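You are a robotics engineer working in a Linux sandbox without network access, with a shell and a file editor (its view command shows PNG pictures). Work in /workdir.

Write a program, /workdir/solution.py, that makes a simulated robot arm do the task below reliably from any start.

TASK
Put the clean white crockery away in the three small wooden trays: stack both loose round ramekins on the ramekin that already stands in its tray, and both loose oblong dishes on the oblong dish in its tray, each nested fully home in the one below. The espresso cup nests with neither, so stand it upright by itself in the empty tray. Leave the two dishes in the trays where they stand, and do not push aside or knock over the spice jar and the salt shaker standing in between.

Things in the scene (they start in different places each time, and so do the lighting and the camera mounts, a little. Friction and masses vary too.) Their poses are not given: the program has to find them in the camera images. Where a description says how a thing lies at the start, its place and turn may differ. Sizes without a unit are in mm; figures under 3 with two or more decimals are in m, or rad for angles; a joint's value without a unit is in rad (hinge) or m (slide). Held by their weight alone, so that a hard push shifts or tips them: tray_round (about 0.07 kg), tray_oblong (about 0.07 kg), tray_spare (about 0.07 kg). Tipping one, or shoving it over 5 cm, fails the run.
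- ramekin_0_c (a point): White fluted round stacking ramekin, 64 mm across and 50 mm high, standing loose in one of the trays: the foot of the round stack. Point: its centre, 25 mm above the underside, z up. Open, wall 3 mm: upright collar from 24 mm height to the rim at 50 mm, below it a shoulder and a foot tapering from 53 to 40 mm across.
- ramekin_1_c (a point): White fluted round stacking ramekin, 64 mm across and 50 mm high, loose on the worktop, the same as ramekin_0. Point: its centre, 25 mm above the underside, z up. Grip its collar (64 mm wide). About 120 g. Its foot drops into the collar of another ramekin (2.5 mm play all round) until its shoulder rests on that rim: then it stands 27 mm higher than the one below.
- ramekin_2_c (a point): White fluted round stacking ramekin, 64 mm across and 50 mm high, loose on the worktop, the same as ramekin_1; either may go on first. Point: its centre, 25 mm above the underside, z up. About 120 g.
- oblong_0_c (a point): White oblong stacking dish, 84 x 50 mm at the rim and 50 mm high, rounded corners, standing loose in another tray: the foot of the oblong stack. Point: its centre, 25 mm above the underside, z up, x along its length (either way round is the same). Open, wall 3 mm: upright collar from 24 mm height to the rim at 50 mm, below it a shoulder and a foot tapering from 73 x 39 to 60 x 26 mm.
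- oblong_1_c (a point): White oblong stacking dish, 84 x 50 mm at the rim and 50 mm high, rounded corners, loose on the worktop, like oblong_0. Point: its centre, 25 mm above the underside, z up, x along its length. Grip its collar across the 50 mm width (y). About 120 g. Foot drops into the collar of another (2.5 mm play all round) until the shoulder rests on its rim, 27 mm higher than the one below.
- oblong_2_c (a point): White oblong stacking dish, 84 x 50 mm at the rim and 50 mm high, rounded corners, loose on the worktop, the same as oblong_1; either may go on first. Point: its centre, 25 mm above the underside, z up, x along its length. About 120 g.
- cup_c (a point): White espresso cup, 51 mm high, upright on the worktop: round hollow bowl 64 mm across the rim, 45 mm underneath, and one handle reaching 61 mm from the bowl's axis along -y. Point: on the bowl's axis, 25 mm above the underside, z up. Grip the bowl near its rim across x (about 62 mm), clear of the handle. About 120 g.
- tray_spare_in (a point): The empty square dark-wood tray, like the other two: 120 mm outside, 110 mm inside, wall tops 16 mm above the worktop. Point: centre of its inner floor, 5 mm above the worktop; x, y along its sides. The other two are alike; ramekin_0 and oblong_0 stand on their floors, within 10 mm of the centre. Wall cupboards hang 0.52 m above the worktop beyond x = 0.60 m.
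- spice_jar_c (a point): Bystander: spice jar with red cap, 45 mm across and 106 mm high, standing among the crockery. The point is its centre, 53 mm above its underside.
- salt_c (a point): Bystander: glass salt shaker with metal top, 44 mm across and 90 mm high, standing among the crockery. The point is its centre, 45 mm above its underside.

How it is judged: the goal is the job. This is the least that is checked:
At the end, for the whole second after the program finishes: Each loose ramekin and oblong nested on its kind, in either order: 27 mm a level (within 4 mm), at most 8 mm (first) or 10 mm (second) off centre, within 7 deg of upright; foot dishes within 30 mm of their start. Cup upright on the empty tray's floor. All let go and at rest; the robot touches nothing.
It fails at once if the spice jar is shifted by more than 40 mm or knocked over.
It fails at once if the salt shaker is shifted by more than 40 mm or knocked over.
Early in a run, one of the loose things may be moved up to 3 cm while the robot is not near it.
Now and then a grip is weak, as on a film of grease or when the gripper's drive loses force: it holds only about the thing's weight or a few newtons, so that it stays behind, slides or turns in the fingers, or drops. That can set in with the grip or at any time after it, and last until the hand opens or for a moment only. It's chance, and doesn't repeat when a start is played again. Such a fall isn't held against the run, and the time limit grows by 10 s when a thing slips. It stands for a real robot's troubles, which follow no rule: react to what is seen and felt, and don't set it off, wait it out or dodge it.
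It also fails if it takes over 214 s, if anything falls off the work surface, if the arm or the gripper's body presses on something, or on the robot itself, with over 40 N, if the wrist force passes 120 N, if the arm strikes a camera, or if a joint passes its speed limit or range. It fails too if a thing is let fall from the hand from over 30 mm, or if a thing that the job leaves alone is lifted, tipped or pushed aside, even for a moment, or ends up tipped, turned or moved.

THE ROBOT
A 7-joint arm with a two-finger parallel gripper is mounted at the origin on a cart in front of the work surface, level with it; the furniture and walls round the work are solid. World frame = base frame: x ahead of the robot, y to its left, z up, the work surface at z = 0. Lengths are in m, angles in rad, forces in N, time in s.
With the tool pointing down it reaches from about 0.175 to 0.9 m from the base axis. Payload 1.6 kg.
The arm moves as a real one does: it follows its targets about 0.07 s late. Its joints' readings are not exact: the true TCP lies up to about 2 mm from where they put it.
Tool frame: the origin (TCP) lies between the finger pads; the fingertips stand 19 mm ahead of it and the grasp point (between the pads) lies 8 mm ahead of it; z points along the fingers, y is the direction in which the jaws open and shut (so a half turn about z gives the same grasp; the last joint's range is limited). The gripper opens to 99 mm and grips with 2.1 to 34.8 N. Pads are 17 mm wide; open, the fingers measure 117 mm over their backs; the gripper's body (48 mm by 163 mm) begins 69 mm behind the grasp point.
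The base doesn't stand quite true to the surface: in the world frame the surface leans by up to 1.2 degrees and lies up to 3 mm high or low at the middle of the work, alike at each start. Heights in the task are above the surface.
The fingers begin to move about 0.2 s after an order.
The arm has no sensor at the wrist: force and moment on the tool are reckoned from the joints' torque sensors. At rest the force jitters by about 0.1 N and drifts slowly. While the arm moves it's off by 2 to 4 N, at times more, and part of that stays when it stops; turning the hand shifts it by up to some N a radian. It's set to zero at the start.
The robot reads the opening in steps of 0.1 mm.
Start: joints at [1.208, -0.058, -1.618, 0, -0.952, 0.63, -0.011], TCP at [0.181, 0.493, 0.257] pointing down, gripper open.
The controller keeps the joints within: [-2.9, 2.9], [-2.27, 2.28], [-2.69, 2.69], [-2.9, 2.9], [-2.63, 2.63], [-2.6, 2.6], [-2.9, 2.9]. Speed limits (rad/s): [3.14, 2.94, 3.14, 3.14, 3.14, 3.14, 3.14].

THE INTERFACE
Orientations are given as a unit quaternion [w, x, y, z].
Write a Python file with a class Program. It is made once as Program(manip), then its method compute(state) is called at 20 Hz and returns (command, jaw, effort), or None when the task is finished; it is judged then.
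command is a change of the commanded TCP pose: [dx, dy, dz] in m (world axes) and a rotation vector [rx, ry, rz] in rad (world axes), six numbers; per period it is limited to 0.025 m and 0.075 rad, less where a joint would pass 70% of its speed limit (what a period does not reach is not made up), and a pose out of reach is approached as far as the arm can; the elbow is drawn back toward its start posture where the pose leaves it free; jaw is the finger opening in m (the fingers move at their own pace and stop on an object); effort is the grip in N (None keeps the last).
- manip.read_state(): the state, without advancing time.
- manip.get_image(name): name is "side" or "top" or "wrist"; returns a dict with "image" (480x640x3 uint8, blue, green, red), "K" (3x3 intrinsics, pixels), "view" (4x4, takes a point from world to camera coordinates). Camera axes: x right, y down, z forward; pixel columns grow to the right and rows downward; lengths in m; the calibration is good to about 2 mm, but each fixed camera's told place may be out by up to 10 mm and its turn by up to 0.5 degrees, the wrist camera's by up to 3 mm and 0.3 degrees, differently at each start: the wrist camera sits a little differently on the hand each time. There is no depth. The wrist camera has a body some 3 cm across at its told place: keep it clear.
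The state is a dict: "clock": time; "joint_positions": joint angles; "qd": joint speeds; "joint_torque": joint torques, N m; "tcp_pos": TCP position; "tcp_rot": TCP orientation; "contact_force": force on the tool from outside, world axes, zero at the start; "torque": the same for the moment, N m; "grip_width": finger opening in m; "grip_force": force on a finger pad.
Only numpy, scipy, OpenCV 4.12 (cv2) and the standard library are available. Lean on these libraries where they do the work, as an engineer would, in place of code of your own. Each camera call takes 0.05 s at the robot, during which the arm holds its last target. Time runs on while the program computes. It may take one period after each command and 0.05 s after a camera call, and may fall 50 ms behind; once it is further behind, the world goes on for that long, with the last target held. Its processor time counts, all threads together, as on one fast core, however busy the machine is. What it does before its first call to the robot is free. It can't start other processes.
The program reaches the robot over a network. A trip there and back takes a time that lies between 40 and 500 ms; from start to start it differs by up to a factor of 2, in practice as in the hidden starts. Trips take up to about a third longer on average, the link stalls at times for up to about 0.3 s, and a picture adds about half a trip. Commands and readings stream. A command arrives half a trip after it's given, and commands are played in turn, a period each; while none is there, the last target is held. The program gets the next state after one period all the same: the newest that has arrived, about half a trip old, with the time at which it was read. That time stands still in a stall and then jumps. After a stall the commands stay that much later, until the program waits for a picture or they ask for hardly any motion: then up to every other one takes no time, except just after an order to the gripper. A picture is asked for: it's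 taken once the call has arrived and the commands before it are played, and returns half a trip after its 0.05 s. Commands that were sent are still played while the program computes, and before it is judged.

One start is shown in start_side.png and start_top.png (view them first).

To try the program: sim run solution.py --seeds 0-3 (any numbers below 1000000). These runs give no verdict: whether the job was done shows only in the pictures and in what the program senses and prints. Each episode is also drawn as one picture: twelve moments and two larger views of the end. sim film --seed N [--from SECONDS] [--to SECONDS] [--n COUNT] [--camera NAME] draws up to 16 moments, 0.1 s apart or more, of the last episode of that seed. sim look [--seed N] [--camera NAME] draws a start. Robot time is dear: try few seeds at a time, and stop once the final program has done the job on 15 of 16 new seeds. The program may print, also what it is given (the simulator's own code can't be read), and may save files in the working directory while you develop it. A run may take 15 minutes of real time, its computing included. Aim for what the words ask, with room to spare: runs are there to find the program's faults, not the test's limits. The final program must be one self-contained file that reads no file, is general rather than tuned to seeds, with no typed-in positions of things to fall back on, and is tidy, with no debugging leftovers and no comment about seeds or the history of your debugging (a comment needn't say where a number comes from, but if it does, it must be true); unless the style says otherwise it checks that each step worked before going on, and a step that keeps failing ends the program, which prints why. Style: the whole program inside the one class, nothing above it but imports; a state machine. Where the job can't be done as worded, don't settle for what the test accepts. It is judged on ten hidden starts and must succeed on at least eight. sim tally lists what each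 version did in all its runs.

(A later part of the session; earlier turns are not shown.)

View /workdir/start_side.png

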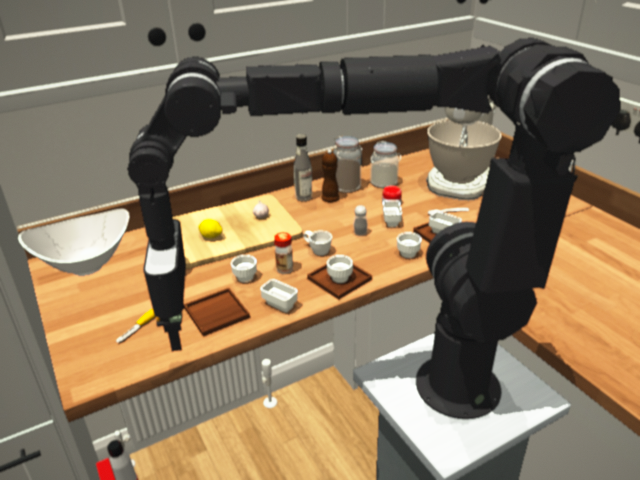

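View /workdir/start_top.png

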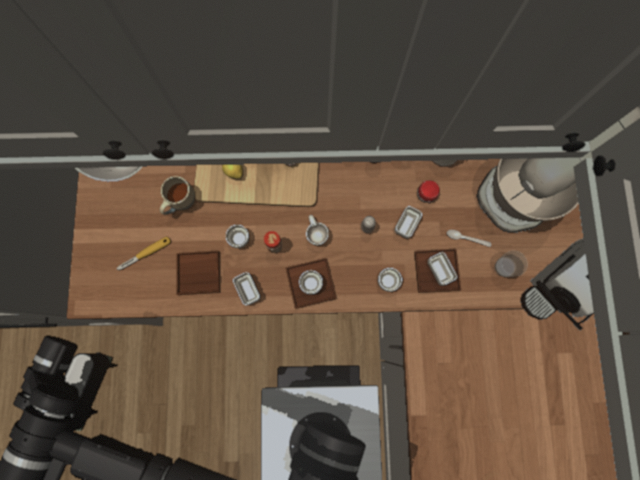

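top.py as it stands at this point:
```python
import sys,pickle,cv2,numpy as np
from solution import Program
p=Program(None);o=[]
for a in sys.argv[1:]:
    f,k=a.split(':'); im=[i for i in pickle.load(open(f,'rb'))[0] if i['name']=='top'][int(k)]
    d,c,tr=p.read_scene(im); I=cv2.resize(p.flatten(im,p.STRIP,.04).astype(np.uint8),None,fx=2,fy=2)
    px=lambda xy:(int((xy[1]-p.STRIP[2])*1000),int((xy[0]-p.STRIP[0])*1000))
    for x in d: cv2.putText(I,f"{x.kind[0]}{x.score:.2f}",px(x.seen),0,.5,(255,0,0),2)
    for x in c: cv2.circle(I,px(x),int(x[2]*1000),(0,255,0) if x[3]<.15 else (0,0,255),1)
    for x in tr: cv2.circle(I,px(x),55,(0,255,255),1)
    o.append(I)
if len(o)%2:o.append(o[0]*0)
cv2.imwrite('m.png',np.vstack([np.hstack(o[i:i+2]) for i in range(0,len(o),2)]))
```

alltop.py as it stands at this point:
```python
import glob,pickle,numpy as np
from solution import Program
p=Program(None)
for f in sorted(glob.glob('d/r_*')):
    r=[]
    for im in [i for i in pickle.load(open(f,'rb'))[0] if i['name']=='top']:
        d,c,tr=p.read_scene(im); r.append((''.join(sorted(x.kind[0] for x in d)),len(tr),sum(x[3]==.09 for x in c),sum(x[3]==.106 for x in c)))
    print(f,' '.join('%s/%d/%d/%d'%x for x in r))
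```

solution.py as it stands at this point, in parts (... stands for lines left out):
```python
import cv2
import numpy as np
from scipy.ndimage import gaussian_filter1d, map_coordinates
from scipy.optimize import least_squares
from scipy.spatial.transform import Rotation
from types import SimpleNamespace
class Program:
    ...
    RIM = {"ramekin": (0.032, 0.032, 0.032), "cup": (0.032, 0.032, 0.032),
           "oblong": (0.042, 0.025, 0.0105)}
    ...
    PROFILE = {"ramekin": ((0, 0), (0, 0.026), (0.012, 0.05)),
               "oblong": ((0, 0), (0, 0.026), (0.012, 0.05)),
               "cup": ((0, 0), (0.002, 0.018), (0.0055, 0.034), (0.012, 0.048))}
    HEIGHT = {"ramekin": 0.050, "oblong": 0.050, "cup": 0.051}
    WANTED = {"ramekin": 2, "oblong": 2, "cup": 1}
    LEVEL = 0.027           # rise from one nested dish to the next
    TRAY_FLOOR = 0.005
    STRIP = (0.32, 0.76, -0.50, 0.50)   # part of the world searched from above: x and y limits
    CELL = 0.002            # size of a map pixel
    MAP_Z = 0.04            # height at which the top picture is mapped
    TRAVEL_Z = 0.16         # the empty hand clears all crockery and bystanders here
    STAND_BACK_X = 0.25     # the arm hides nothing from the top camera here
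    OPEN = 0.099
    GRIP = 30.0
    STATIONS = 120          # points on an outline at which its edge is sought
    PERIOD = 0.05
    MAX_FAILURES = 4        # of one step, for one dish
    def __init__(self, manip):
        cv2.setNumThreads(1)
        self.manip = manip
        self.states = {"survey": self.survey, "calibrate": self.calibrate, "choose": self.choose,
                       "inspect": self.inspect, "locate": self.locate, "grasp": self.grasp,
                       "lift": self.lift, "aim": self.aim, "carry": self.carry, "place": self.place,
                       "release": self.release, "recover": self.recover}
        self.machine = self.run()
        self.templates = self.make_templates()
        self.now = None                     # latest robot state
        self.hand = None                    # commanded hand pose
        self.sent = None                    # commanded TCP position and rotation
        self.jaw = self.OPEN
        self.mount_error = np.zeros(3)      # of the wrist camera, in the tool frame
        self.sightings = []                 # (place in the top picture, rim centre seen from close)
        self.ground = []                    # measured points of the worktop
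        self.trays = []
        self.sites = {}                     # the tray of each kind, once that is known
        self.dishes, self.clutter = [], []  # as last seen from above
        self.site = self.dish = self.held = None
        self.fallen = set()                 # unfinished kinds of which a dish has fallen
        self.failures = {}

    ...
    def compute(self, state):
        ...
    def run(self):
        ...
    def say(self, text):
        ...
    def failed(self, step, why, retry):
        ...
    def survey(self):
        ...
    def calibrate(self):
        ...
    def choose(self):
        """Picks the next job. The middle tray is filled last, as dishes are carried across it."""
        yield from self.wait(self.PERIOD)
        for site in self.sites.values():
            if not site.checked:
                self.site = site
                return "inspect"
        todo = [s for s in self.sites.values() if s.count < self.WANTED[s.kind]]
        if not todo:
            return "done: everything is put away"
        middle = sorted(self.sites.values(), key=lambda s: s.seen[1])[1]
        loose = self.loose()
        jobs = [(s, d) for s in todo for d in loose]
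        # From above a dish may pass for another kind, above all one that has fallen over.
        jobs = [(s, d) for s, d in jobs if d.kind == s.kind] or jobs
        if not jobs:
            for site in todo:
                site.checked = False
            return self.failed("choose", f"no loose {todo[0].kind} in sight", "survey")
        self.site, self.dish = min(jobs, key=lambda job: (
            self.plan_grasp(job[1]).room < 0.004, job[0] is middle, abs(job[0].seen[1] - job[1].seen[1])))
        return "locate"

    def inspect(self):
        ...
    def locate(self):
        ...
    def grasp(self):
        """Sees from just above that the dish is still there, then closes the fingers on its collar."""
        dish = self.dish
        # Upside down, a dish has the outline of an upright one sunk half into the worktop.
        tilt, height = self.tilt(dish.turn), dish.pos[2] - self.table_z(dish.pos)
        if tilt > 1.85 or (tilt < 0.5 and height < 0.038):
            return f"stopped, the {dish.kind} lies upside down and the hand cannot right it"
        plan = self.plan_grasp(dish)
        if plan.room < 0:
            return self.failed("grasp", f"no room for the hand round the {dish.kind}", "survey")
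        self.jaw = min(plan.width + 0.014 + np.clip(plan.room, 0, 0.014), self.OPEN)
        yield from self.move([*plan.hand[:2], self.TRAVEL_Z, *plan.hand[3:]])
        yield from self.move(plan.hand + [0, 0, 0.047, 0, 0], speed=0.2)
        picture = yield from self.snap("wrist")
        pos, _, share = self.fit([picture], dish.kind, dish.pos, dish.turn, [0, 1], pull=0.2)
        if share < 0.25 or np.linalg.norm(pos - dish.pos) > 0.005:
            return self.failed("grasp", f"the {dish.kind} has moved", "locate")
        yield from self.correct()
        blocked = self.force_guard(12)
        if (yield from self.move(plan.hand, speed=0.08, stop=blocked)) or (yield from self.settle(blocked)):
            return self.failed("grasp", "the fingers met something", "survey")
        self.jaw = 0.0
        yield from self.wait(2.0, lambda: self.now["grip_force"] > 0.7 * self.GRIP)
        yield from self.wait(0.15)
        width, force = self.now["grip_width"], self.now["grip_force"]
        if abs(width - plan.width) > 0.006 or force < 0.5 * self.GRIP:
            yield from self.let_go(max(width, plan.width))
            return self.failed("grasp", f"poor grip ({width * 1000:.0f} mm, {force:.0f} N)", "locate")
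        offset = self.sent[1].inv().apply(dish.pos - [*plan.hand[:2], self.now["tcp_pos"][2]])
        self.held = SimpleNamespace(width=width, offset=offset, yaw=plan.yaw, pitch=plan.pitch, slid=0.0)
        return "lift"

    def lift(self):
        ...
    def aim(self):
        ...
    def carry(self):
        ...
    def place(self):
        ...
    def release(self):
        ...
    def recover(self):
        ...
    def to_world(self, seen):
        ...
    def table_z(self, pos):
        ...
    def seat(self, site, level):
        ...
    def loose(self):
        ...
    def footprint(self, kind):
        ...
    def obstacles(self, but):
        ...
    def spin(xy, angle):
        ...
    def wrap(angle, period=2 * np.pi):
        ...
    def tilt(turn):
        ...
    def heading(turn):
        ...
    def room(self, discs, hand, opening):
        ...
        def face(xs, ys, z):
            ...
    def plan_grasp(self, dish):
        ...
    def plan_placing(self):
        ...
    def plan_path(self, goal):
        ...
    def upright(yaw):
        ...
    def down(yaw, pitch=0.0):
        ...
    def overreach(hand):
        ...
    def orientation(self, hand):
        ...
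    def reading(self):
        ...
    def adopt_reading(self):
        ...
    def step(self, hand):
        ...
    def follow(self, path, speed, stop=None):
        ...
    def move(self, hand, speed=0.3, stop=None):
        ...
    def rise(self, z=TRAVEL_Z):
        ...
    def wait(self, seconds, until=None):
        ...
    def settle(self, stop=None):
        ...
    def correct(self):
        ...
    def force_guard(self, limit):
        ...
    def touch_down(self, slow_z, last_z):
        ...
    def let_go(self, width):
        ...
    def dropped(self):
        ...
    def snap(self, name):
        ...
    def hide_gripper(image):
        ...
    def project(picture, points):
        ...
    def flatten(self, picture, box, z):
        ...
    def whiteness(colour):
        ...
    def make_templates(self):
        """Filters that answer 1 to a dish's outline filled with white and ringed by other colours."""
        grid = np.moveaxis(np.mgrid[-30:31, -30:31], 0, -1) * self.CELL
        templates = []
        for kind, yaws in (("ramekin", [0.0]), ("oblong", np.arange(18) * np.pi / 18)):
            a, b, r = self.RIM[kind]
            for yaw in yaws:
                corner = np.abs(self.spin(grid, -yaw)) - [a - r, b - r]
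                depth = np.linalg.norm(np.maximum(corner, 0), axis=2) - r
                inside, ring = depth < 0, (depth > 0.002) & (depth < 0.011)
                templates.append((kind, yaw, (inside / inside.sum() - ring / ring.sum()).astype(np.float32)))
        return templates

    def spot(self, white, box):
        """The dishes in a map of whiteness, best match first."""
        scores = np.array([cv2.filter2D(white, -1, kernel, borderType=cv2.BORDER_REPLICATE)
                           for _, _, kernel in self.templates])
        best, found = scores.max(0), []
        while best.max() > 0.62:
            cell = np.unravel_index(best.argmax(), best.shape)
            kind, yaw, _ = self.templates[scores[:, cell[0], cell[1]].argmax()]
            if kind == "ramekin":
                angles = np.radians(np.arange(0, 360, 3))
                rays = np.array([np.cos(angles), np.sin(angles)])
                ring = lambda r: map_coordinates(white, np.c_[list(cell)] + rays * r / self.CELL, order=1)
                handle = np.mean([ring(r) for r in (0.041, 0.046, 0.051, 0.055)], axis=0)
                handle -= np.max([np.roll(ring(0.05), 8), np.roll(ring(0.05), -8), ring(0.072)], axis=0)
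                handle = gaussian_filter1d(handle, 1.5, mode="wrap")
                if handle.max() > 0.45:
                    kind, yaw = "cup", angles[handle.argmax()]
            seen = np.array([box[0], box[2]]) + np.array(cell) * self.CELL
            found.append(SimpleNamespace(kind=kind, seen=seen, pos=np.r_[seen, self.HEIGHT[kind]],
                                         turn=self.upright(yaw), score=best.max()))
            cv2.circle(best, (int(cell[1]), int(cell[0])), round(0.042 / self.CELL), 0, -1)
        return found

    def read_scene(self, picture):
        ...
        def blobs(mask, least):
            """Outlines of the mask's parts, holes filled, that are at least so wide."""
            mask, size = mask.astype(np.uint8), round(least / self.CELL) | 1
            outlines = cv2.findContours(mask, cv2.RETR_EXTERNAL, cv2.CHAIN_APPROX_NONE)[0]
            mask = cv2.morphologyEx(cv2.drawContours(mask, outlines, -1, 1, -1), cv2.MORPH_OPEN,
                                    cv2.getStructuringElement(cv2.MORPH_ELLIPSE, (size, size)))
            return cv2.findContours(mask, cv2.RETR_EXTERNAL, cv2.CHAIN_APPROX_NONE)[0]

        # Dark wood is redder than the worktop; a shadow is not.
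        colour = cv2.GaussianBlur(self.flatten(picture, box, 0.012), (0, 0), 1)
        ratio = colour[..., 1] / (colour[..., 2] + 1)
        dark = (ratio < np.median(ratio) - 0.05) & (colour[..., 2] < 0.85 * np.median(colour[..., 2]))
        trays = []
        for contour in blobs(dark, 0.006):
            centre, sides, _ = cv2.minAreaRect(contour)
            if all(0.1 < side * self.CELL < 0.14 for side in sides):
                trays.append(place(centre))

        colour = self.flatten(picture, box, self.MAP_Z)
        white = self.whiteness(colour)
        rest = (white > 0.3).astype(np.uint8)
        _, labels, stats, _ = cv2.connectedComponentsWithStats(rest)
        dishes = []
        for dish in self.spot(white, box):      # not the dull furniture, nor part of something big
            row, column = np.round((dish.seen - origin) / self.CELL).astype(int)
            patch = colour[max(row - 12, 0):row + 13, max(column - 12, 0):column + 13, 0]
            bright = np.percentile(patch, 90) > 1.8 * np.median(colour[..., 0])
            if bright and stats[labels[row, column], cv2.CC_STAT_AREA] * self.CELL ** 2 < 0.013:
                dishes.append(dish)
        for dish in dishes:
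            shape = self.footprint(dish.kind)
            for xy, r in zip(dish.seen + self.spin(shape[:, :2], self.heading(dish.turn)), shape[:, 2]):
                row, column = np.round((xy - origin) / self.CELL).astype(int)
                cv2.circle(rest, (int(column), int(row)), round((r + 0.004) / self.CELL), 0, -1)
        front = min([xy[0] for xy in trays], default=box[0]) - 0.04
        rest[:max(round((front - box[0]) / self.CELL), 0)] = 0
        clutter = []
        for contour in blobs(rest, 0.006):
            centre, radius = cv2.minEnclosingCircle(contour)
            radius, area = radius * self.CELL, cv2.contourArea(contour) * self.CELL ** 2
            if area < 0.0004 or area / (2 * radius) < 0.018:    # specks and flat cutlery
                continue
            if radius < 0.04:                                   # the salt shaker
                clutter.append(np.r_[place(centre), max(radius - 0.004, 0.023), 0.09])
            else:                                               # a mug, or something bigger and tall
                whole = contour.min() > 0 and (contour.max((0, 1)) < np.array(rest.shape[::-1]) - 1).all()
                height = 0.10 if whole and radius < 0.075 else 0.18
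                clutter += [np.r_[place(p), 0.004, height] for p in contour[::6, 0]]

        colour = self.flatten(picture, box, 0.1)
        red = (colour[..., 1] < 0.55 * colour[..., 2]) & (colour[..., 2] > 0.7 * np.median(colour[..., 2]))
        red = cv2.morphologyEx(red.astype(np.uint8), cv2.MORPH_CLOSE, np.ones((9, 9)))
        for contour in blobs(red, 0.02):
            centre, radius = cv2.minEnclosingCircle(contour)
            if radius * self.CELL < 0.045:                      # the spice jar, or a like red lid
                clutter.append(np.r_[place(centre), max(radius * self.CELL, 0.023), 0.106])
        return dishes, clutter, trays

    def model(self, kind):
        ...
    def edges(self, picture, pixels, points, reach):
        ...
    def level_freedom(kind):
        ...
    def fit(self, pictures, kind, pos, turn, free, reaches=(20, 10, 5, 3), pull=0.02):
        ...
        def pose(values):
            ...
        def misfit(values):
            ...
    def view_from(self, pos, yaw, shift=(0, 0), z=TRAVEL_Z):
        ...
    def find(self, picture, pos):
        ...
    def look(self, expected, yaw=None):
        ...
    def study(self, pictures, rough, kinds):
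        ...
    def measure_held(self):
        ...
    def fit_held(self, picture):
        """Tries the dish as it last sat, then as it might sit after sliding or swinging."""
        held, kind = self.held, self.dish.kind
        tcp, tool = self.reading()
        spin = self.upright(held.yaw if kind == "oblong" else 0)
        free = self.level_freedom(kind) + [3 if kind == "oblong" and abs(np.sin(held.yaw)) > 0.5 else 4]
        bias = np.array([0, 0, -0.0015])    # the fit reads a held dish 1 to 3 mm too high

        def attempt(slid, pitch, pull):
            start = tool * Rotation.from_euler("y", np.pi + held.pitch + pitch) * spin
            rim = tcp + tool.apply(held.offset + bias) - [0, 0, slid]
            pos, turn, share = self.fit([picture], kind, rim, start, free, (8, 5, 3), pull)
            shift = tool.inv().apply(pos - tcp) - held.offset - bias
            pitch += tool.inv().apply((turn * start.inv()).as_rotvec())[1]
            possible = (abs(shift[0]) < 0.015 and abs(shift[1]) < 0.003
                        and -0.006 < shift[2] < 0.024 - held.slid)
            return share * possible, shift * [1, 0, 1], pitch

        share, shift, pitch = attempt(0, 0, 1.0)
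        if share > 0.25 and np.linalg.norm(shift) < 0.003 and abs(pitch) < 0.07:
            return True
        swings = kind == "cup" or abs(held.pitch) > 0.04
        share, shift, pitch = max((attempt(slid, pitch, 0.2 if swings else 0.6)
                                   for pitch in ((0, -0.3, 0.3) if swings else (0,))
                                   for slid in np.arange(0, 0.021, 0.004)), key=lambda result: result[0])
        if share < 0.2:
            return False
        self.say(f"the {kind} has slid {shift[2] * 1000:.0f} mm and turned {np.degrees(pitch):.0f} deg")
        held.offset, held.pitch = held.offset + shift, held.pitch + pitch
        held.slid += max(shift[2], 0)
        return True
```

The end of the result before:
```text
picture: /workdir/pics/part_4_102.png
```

```bash
cd /workdir; cat > p2.py <<'E'
import pickle
class Program:
    def __init__(s,m): s.m=m
    def compute(s,st):
        a=dict(s.m.get_image('top'),name='top'); pickle.dump(([a],[]),open('d/t_%d.pkl'%(int(a['image'].sum())%100000),'wb'))
E
sim run p2.py --seeds 102 >/dev/null; f=$(ls -t d/t_*|head -1); python3 top.py $f:0 $(for x in $(ls d/r_* | tail -7); do echo $x:0; done)
```

View /workdir/m.png

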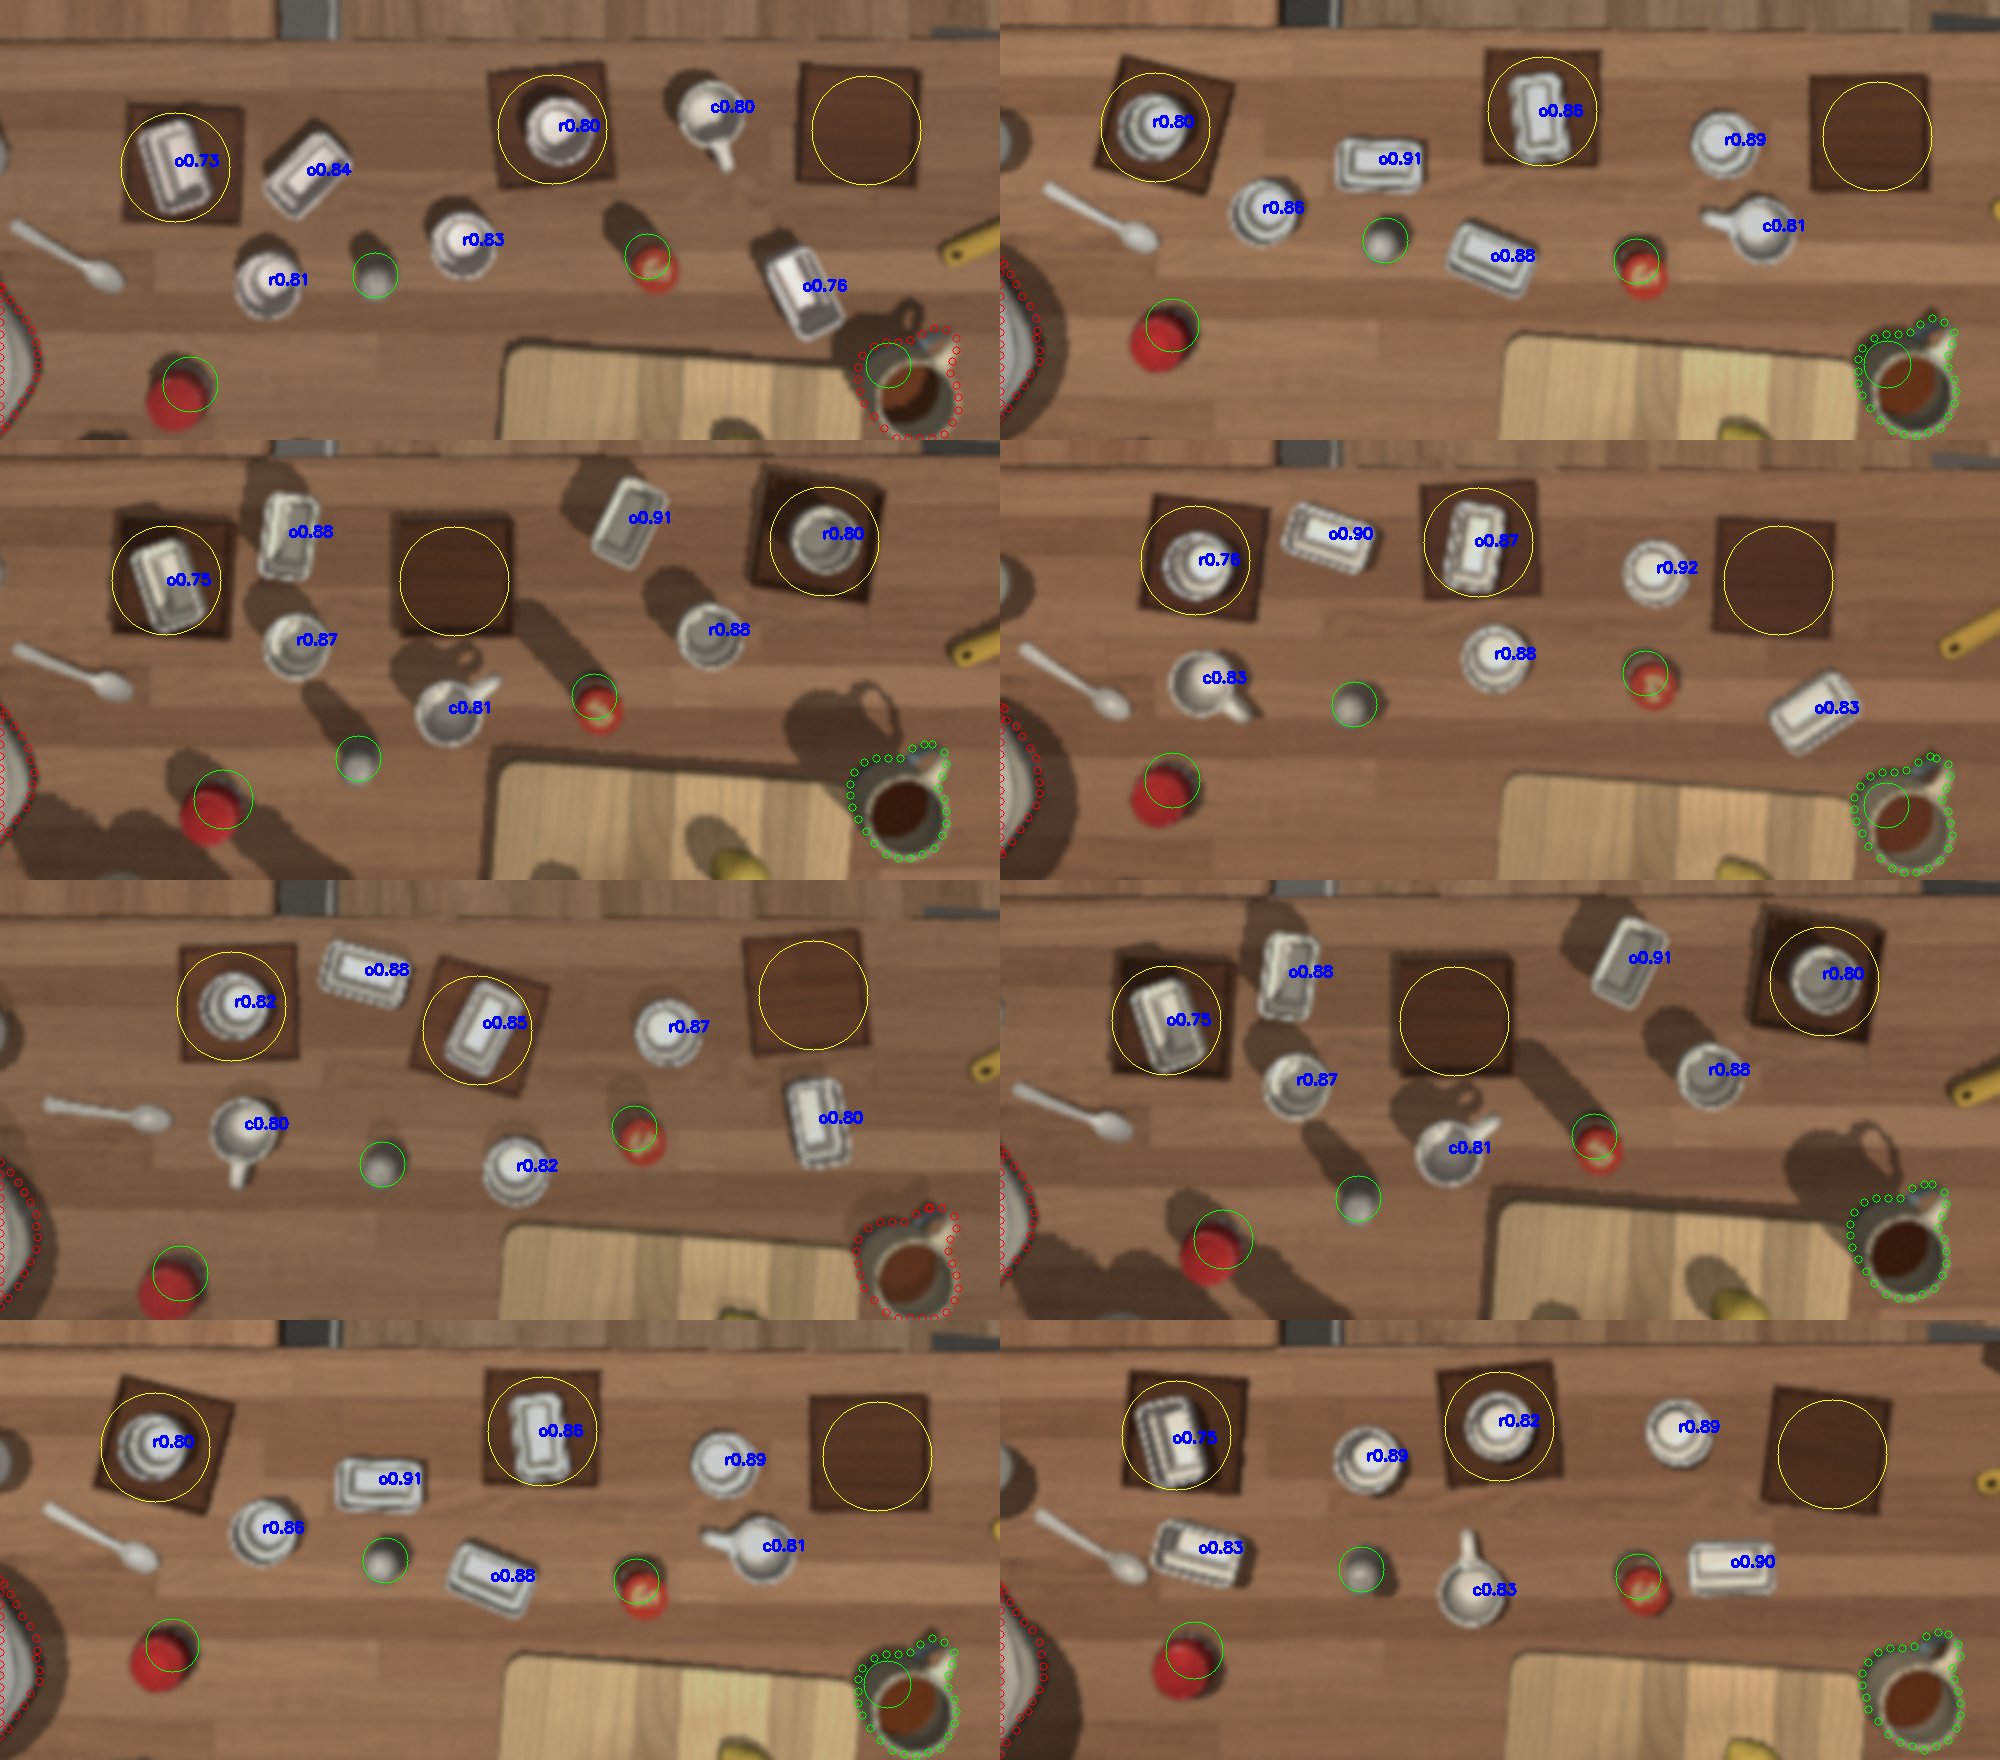

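```bash
cd /workdir; python3 - <<'E'
exec(open('/workdir/ed.py').read())
rep("(0.32, 0.76, -0.50, 0.50)","(0.32, 0.73, -0.50, 0.50)")
rep("whole = contour.min() > 0 and (contour.max((0, 1)) < np.array(rest.shape[::-1]) - 1).all()","whole = contour[..., 0].min() > 0 and contour[..., 0].max() < rest.shape[1] - 1")
rep("(depth > 0.002) & (depth < 0.011)","(depth > 0.0035) & (depth < 0.012)")
rep('''        if plan.room < 0:
''','''        if plan.room < -0.002:
''')
rep("plan.width + 0.014 + np.clip(plan.room, 0, 0.014)","plan.width + 0.014 + min(plan.room, 2 * plan.room, 0.014)")
rep('''        share, shift, pitch = attempt(0, 0, 1.0)
        if share > 0.25 and np.linalg.norm(shift) < 0.003 and abs(pitch) < 0.07:
            return True
''','''        unmoved = lambda shift, pitch: np.linalg.norm(shift) < 0.003 and abs(pitch) < 0.07
        share, shift, pitch = attempt(0, 0, 1.0)
        if share > 0.25 and unmoved(shift, pitch):
            return True
''')
rep('''        if share < 0.2:
            return False
''','''        if share < 0.2 or unmoved(shift, pitch):
            return share >= 0.2
''')
save()
E
python3 - <<'E'
import glob,pickle,numpy as np
from solution import Program
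p=Program(None)
for f in sorted(glob.glob('d/[rt]_*')):
    T=[i for i in pickle.load(open(f,'rb'))[0] if i['name']=='top']; r=[]
    for im in T[:7]:
        d,c,tr=p.read_scene(im); r.append('%s/%d/%d/%d'%(''.join(sorted(x.kind[0] for x in d)),len(tr),sum(x[3]==.09 for x in c),sum(x[3]==.18 and x[1]>-.4 for x in c)))
    print(f[-9:],round(min(x.score for x in p.read_scene(T[0])[0]),2),*r)
E
```

```text
14318.pkl 0.9 cooorrr/3/1/0 cooorrr/3/1/0 coooor/3/1/0 coooo/3/1/0 coooo/3/1/0 cooo/3/1/0 coo/3/1/0
71468.pkl 0.92 cooorrr/3/1/0 cooorrr/3/1/0 cooorrr/3/1/0 coooor/3/1/0 coooo/3/1/0 coooo/3/1/0
71483.pkl 0.83 cooorrr/3/1/0 cooorrr/3/1/0 coorrr/3/1/0 crrrrr/3/1/0 crrrrr/3/1/0 crrrr/3/1/0 crrr/3/1/0
_3222.pkl 0.92 cooorrr/3/1/0 cooorrr/3/1/0 coooor/3/1/0 cooor/3/1/0 coor/3/1/0 coo/3/1/0 coo/3/1/0
_9776.pkl 0.89 cooorrr/3/1/0 cooorrr/3/1/0 coooor/3/1/0 coooo/3/1/0 coooo/3/1/0 cooo/3/1/0 cooo/3/1/0
_7862.pkl 0.9 cooorrr/3/1/0 cooorrr/3/1/0 coooor/3/1/0 cooooor/3/1/0 coooo/3/1/0 cooo/3/1/0 coo/3/1/0
_9552.pkl 0.87 cooorrr/3/1/0 cooorrr/3/1/0 coooor/3/1/0 coooo/3/1/0 coooo/3/1/0 cooo/3/1/0 coo/3/1/0
_7475.pkl 0.89 cooorrr/3/1/0 cooorrr/3/1/0 cooorrr/3/1/0 cooorrr/3/1/0
_5297.pkl 0.89 cooorrr/3/1/0 cooorrr/3/1/0 coooor/3/1/0 coooor/3/1/0 coooo/3/1/0 cooo/3/1/0 coo/3/1/0
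_5297.pkl 0.89 cooorrr/3/1/0 cooorrr/3/1/0 cooorrr/2/1/0 cooorrr/2/1/0 coooor/3/1/0 oooorr/3/1/0 oooorr/3/1/0
_7475.pkl 0.89 cooorrr/3/1/0 cooorrr/3/1/0 cooorrr/2/1/0 cooorrr/3/1/0
_9776.pkl 0.89 cooorrr/3/1/0 cooorrr/3/1/0 cooorrr/3/1/0 cooorrr/3/1/0 cooorrr/3/1/0 cooorrr/3/1/0 cooorrr/3/1/0
_3488.pkl 0.89 cooorrr/3/1/0 cooorrr/3/1/0 coooorr/3/1/0 coooorr/3/1/0 coooor/3/1/0 coooor/3/1/0 coooor/3/1/0
_7475.pkl 0.89 cooorrr/3/1/0 cooorrr/3/1/0 coorrr/3/1/0 coorrr/3/1/0 coorrr/3/1/0 coorrr/3/1/0 cooor/3/1/0
_5297.pkl 0.89 cooorrr/3/1/0 cooorrr/3/1/0 coooor/3/1/0 coooor/3/1/0 coooor/3/1/0 coooor/3/1/0 coooo/3/1/0
_8268.pkl 0.87 cooorrr/3/1/0 cooorrr/3/1/0 coorrr/3/1/0
12792.pkl 0.87 cooorrr/3/1/0
```

```bash
cd /workdir; python3 - <<'E'
import glob,pickle,numpy as np
from solution import Program
p=Program(None)
for f in sorted(glob.glob('d/r_*'))[:9]:
    T=[p.read_scene(i) for i in pickle.load(open(f,'rb'))[0] if i['name']=='top']
    feet=[d.seen for d in T[0][0] if min(np.linalg.norm(d.seen-t) for t in T[0][2])<.035]
    print(max(x for t in T for d in t[0] for x in [min(np.linalg.norm(d.seen-q) for q in feet)] if x<.065).round(3),end=' ')
E
sim run solution.py --seeds 200-203
```

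```bash
cd /workdir; sim run solution.py --seeds 204-207
```

```text
0.009 0.01 0.031 0.018 0.008 0.009 0.008 0.0 0.008 seed 200: ran (95.18 s, 0.25 s of it while the program computed)
  peaks (forces smoothed over 0.04 s; joint_speed as a share of its limit): {'wrist_N': 17.32, 'joint_speed': 0.44}
  printed:
      24.1 s  oblong at level 1 of the oblong tray, 0.9 mm aside, +0.5 mm up, tilted 0 deg
      40.5 s  ramekin at level 1 of the ramekin tray, 0.6 mm aside, -0.2 mm up, tilted 0 deg
      58.6 s  oblong at level 2 of the oblong tray, 1.6 mm aside, +1.2 mm up, tilted 0 deg
      75.6 s  ramekin at level 2 of the ramekin tray, 0.7 mm aside, +0.0 mm up, tilted 0 deg
      83.7 s  the cup has slid -1 mm and turned 5 deg
      92.2 s  cup at level 1 of the cup tray, 8.8 mm aside, +0.3 mm up, tilted 0 deg
      93.7 s  done: everything is put away
seed 201: ran (111.64 s, 0.11 s of it while the program computed)
  peaks (forces smoothed over 0.04 s; joint_speed as a share of its limit): {'wrist_N': 19.66, 'joint_speed': 0.4}
  printed:
      26.0 s  oblong at level 1 of the oblong tray, 0.3 mm aside, +0.4 mm up, tilted 0 deg
      45.5 s  oblong at level 2 of the oblong tray, 1.1 mm aside, +1.3 mm up, tilted 0 deg
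      53.8 s  grasp: poor grip (62 mm, 13 N)
      70.9 s  cup at level 1 of the cup tray, 7.9 mm aside, +1.5 mm up, tilted 0 deg
      89.0 s  ramekin at level 1 of the ramekin tray, 0.4 mm aside, +0.3 mm up, tilted 0 deg
     108.6 s  ramekin at level 2 of the ramekin tray, 0.9 mm aside, +0.5 mm up, tilted 0 deg
     110.1 s  done: everything is put away
seed 202: ran (103.74 s, 0.22 s of it while the program computed)
  peaks (forces smoothed over 0.04 s; joint_speed as a share of its limit): {'wrist_N': 21.41, 'joint_speed': 0.4}
  printed:
      26.1 s  oblong at level 1 of the oblong tray, 0.3 mm aside, +0.6 mm up, tilted 0 deg
      44.0 s  cup at level 1 of the cup tray, 8.9 mm aside, +0.3 mm up, tilted 0 deg
      63.5 s  oblong at level 2 of the oblong tray, 0.6 mm aside, +1.3 mm up, tilted 0 deg
      80.7 s  ramekin at level 1 of the ramekin tray, 0.3 mm aside, +0.2 mm up, tilted 0 deg
     100.3 s  ramekin at level 2 of the ramekin tray, 0.6 mm aside, +0.8 mm up, tilted 0 deg
     102.2 s  done: everything is put away
seed 203: ran (111.79 s, 0.22 s of it while the program computed)
  peaks (forces smoothed over 0.04 s; joint_speed as a share of its limit): {'wrist_N': 25.1, 'joint_speed': 0.39}
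  printed:
      29.1 s  oblong at level 1 of the oblong tray, 0.4 mm aside, +0.3 mm up, tilted 0 deg
      48.9 s  cup at level 1 of the cup tray, 8.4 mm aside, +0.0 mm up, tilted 0 deg
      69.8 s  oblong at level 2 of the oblong tray, 0.8 mm aside, +1.0 mm up, tilted 0 deg
      88.9 s  ramekin at level 1 of the ramekin tray, 0.4 mm aside, -0.0 mm up, tilted 0 deg
     108.5 s  ramekin at level 2 of the ramekin tray, 0.9 mm aside, +0.2 mm up, tilted 0 deg
     110.2 s  done: everything is put away
seed 200 drawn, picture: /workdir/pics/film_33_200.png
seed 201 drawn, picture: /workdir/pics/film_33_201.png
seed 202 drawn, picture: /workdir/pics/film_33_202.png
seed 203 drawn, picture: /workdir/pics/film_33_203.png
4 run
```

```text
seed 204: ran (3.59 s, 0.06 s of it while the program computed)
  peaks (forces smoothed over 0.04 s; joint_speed as a share of its limit): {'wrist_N': 0.02, 'joint_speed': 0.0}
  printed:
       0.4 s  survey: the three trays are not all recognised
       1.0 s  survey: the three trays are not all recognised
       1.5 s  survey: the three trays are not all recognised
       2.0 s  survey: the three trays are not all recognised
       2.0 s  stopped, 'survey' keeps failing: the three trays are not all recognised
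seed 205: ran (124.45 s, 0.21 s of it while the program computed)
  peaks (forces smoothed over 0.04 s; joint_speed as a share of its limit): {'wrist_N': 28.08, 'joint_speed': 0.39}
  printed:
      28.4 s  oblong at level 1 of the oblong tray, 0.1 mm aside, +0.3 mm up, tilted 0 deg
      32.9 s  locate: the ramekin is not recognised from close
      53.8 s  oblong at level 2 of the oblong tray, 0.0 mm aside, +0.8 mm up, tilted 0 deg
      58.5 s  locate: the ramekin is not recognised from close
      77.8 s  cup at level 1 of the cup tray, 8.5 mm aside, +0.0 mm up, tilted 0 deg
      79.5 s  choose: no loose ramekin in sight
      82.0 s  ramekin at level 0 of the ramekin tray, 0.0 mm aside, -0.1 mm up, tilted 0 deg
     101.0 s  ramekin at level 1 of the ramekin tray, 0.3 mm aside, +0.2 mm up, tilted 0 deg
     121.2 s  ramekin at level 2 of the ramekin tray, 0.3 mm aside, +0.5 mm up, tilted 0 deg
     122.8 s  done: everything is put away
seed 206: ran (96.47 s, 0.17 s of it while the program computed)
  peaks (forces smoothed over 0.04 s; joint_speed as a share of its limit): {'wrist_N': 18.28, 'joint_speed': 0.39}
  printed:
      23.4 s  oblong at level 1 of the oblong tray, 0.6 mm aside, +0.3 mm up, tilted 0 deg
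      40.9 s  cup at level 1 of the cup tray, 7.6 mm aside, -0.5 mm up, tilted 0 deg
      59.2 s  oblong at level 2 of the oblong tray, 0.3 mm aside, +0.8 mm up, tilted 0 deg
      76.6 s  ramekin at level 1 of the ramekin tray, 0.3 mm aside, +0.1 mm up, tilted 0 deg
      93.4 s  ramekin at level 2 of the ramekin tray, 0.4 mm aside, +0.4 mm up, tilted 0 deg
      95.0 s  done: everything is put away
seed 207: ran (111.3 s, 0.4 s of it while the program computed)
  peaks (forces smoothed over 0.04 s; joint_speed as a share of its limit): {'wrist_N': 24.62, 'joint_speed': 0.41}
  printed:
      26.9 s  ramekin at level 1 of the ramekin tray, 0.4 mm aside, +0.2 mm up, tilted 0 deg
      46.5 s  ramekin at level 2 of the ramekin tray, 0.5 mm aside, +0.5 mm up, tilted 0 deg
      65.5 s  cup at level 1 of the cup tray, 8.7 mm aside, +1.1 mm up, tilted 0 deg
      85.2 s  oblong at level 1 of the oblong tray, 0.9 mm aside, +0.4 mm up, tilted 0 deg
     107.7 s  oblong at level 2 of the oblong tray, 1.2 mm aside, +1.6 mm up, tilted 0 deg
     109.6 s  done: everything is put away
seed 204 drawn, picture: /workdir/pics/film_37_204.png
seed 205 drawn, picture: /workdir/pics/film_37_205.png
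seed 206 drawn, picture: /workdir/pics/film_37_206.png
seed 207 drawn, picture: /workdir/pics/film_37_207.png
4 run
```

```bash
cd /workdir; mkdir -p e; sed -i "s|pickle.dump((\[a\],\[\]),open('d/t_%d.pkl'%(int(a\['image'\].sum())%100000),'wb'))|n='e/t_%d.pkl'%(int(a['image'].sum())%100000); print(n); pickle.dump(([a],[]),open(n,'wb'))|" p2.py; sim run p2.py --seeds 204,205 | grep -E "e/t|seed.*ran"; python3 top.py $(for x in $(ls e/*); do echo $x:0; done); cp m.png m1.png;  sim run p2.py --seeds 300-329 | grep -c "e/t"
```

View /workdir/m1.png

View /workdir/pics/film_37_205.png

```text
seed 204: ran (1.72 s)
    e/t_32190.pkl
seed 205: ran (1.84 s)
    e/t_97544.pkl
30
```

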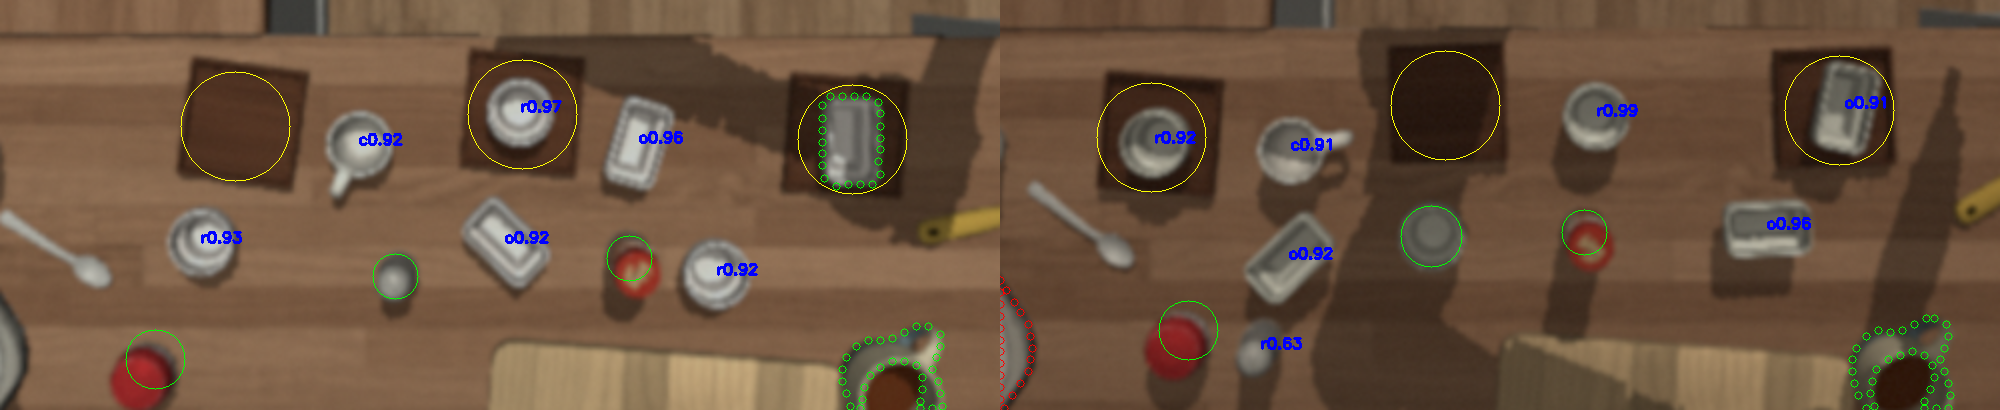

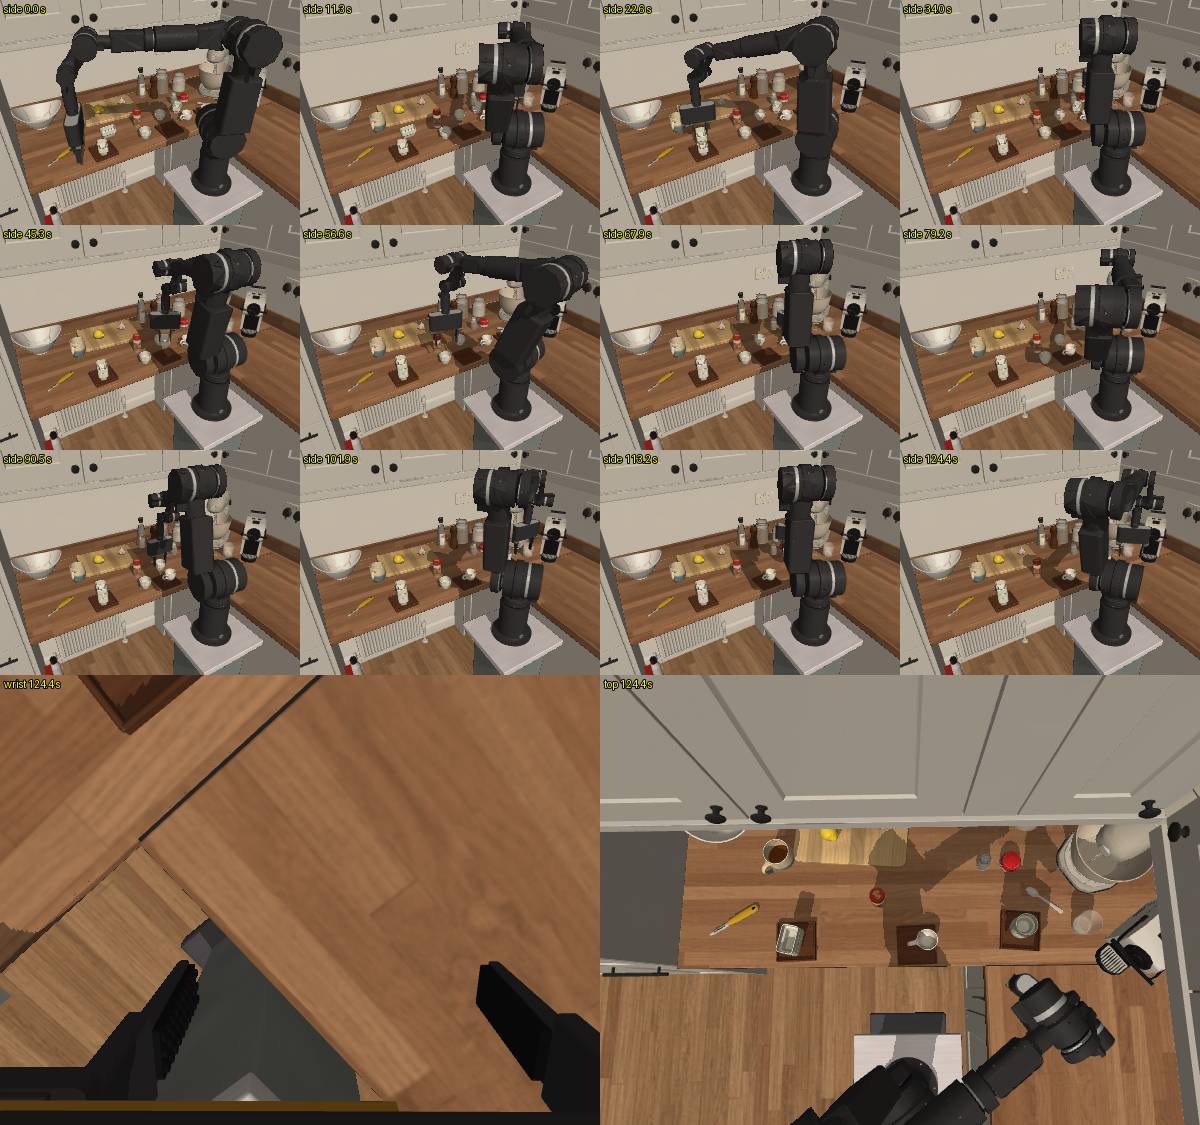

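```bash
cd /workdir; python3 - <<'E'
exec(open('/workdir/ed.py').read())
between("        dishes = []\n        for dish in self.spot(white, box):","        for dish in dishes:\n            shape",'''        dishes = []
        for dish in self.spot(white, box, 0.68):
            row, column = np.round((dish.seen - origin) / self.CELL).astype(int)
            _, top, _, _, area = stats[labels[row, column]]
            furniture = top == 0 and dish.score < 0.8       # runs on past the worktop's front edge
            if not furniture and area * self.CELL ** 2 < 0.013:
                dishes.append(dish)
''')
rep('''        clutter = []
        for contour in blobs(rest''','''        # A poor match may be the salt shaker, which is taller than a dish.
        clutter = [np.r_[dish.seen, 0.023, 0.09] for dish in dishes if dish.score < 0.78]
        for contour in blobs(rest''')
rep('''    def spot(self, white, box):
        """The dishes in a map of whiteness, best match first."""''','''    def spot(self, white, box, least=0.62):
        """The dishes in a map of whiteness that score at least so much, best match first."""''')
rep("while best.max() > 0.62:","while best.max() > least:")
rep('''        colour = self.flatten(picture, box, 0.1)
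        red = (colour[..., 1] < 0.55 * colour[..., 2]) & (colour[..., 2] > 0.7 * np.median(colour[..., 2]))
''','''        colour = cv2.GaussianBlur(self.flatten(picture, box, 0.1), (0, 0), 0.7)
        red = (colour[..., 1] < 0.53 * colour[..., 2]) & (colour[..., 2] > 30)
''')
rep('''            self.plan_grasp(job[1]).room < 0.004, job[0] is middle, abs(job[0].seen[1] - job[1].seen[1])))''',
'''            job[1].score < 0.78, self.plan_grasp(job[1]).room < 0.004, job[0] is middle,
            abs(job[0].seen[1] - job[1].seen[1])))''')
save()
E
cat > chk.py <<'E'
import glob,pickle,numpy as np,collections
from solution import Program
p=Program(None);C=collections.Counter();sc=[];salt=[]
rng=np.random.default_rng(0)
for f in sorted(glob.glob('e/t_*')+glob.glob('d/[rt]_*')):
    im=pickle.load(open(f,'rb'))[0][0]
    for k in range(6):
        I=im['image'].astype(float)
        if 0<k<5: c=150+(k-1)*85; I[:,c:c+90]*=.5
        if k==5: I*=.7
        d,c,tr=p.read_scene(dict(im,image=I.round().astype(np.uint8)))
        key=(''.join(sorted(x.kind[0] for x in d)),len(tr),sum(x[3]==.09 for x in c),sum(x[3]==.106 and -.15<x[1]<.28 and x[2]<.027 for x in c),sum(x[3]==.106 and x[0]<.49 for x in c),sum(x[3]==.18 and x[1]>-.4 for x in c))
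        C[key]+=1
        if key!=('cooorrr',3,1,1,0,0): print(f,k,key)
        if k==0: sc.append(min(x.score for x in d)); salt.append(max([x.score for x in p.spot(p.whiteness(p.flatten(im,p.STRIP,.04)),p.STRIP,.4) if all(np.linalg.norm(x.seen-y.seen)>.055 for y in d)],default=0))
print(C,np.sort(sc)[:5],np.sort(salt)[-8:])
E
python3 chk.py
```

```text
e/t_10251.pkl 0 ('cooorrr', 3, np.int64(1), np.int64(1), np.int64(1), np.int64(0))
e/t_10251.pkl 1 ('cooorrr', 3, np.int64(1), np.int64(1), np.int64(1), np.int64(0))
e/t_10251.pkl 2 ('cooorrr', 3, np.int64(1), np.int64(1), np.int64(1), np.int64(0))
e/t_10251.pkl 3 ('cooorrr', 3, np.int64(1), np.int64(1), np.int64(1), np.int64(0))
e/t_10251.pkl 4 ('cooorrr', 3, np.int64(1), np.int64(1), np.int64(1), np.int64(0))
e/t_10251.pkl 5 ('cooorrr', 3, np.int64(1), np.int64(1), np.int64(1), np.int64(0))
e/t_2940.pkl 2 ('cooorrr', 2, np.int64(1), np.int64(1), np.int64(0), np.int64(0))
e/t_2940.pkl 4 ('cooorrr', 2, np.int64(1), np.int64(1), np.int64(0), np.int64(0))
e/t_38607.pkl 0 ('cooorrr', 2, np.int64(1), np.int64(1), np.int64(0), np.int64(0))
e/t_38607.pkl 2 ('cooorrr', 2, np.int64(1), np.int64(1), np.int64(0), np.int64(0))
e/t_38607.pkl 3 ('cooorrr', 2, np.int64(1), np.int64(1), np.int64(0), np.int64(0))
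e/t_38607.pkl 4 ('cooorrr', 2, np.int64(1), np.int64(1), np.int64(0), np.int64(0))
e/t_38607.pkl 5 ('cooorrr', 2, np.int64(1), np.int64(1), np.int64(0), np.int64(0))
e/t_54764.pkl 1 ('cooorrr', 3, np.int64(2), np.int64(1), np.int64(0), np.int64(0))
e/t_97544.pkl 1 ('cooorrr', 3, np.int64(2), np.int64(1), np.int64(0), np.int64(0))
e/t_97544.pkl 3 ('cooorrr', 3, np.int64(2), np.int64(1), np.int64(0), np.int64(0))
Counter({('cooorrr', 3, np.int64(1), np.int64(1), np.int64(0), np.int64(0)): 278, ('cooorrr', 2, np.int64(1), np.int64(1), np.int64(0), np.int64(0)): 7, ('cooorrr', 3, np.int64(1), np.int64(1), np.int64(1), np.int64(0)): 6, ('cooorrr', 3, np.int64(2), np.int64(1), np.int64(0), np.int64(0)): 3}) [0.82986563 0.85477763 0.8606341  0.8655595  0.86761016] [0.6552399  0.65722084 0.6637918  0.67307884 0.67705804 0.68061274
 0.71990746 0.74675757]
```

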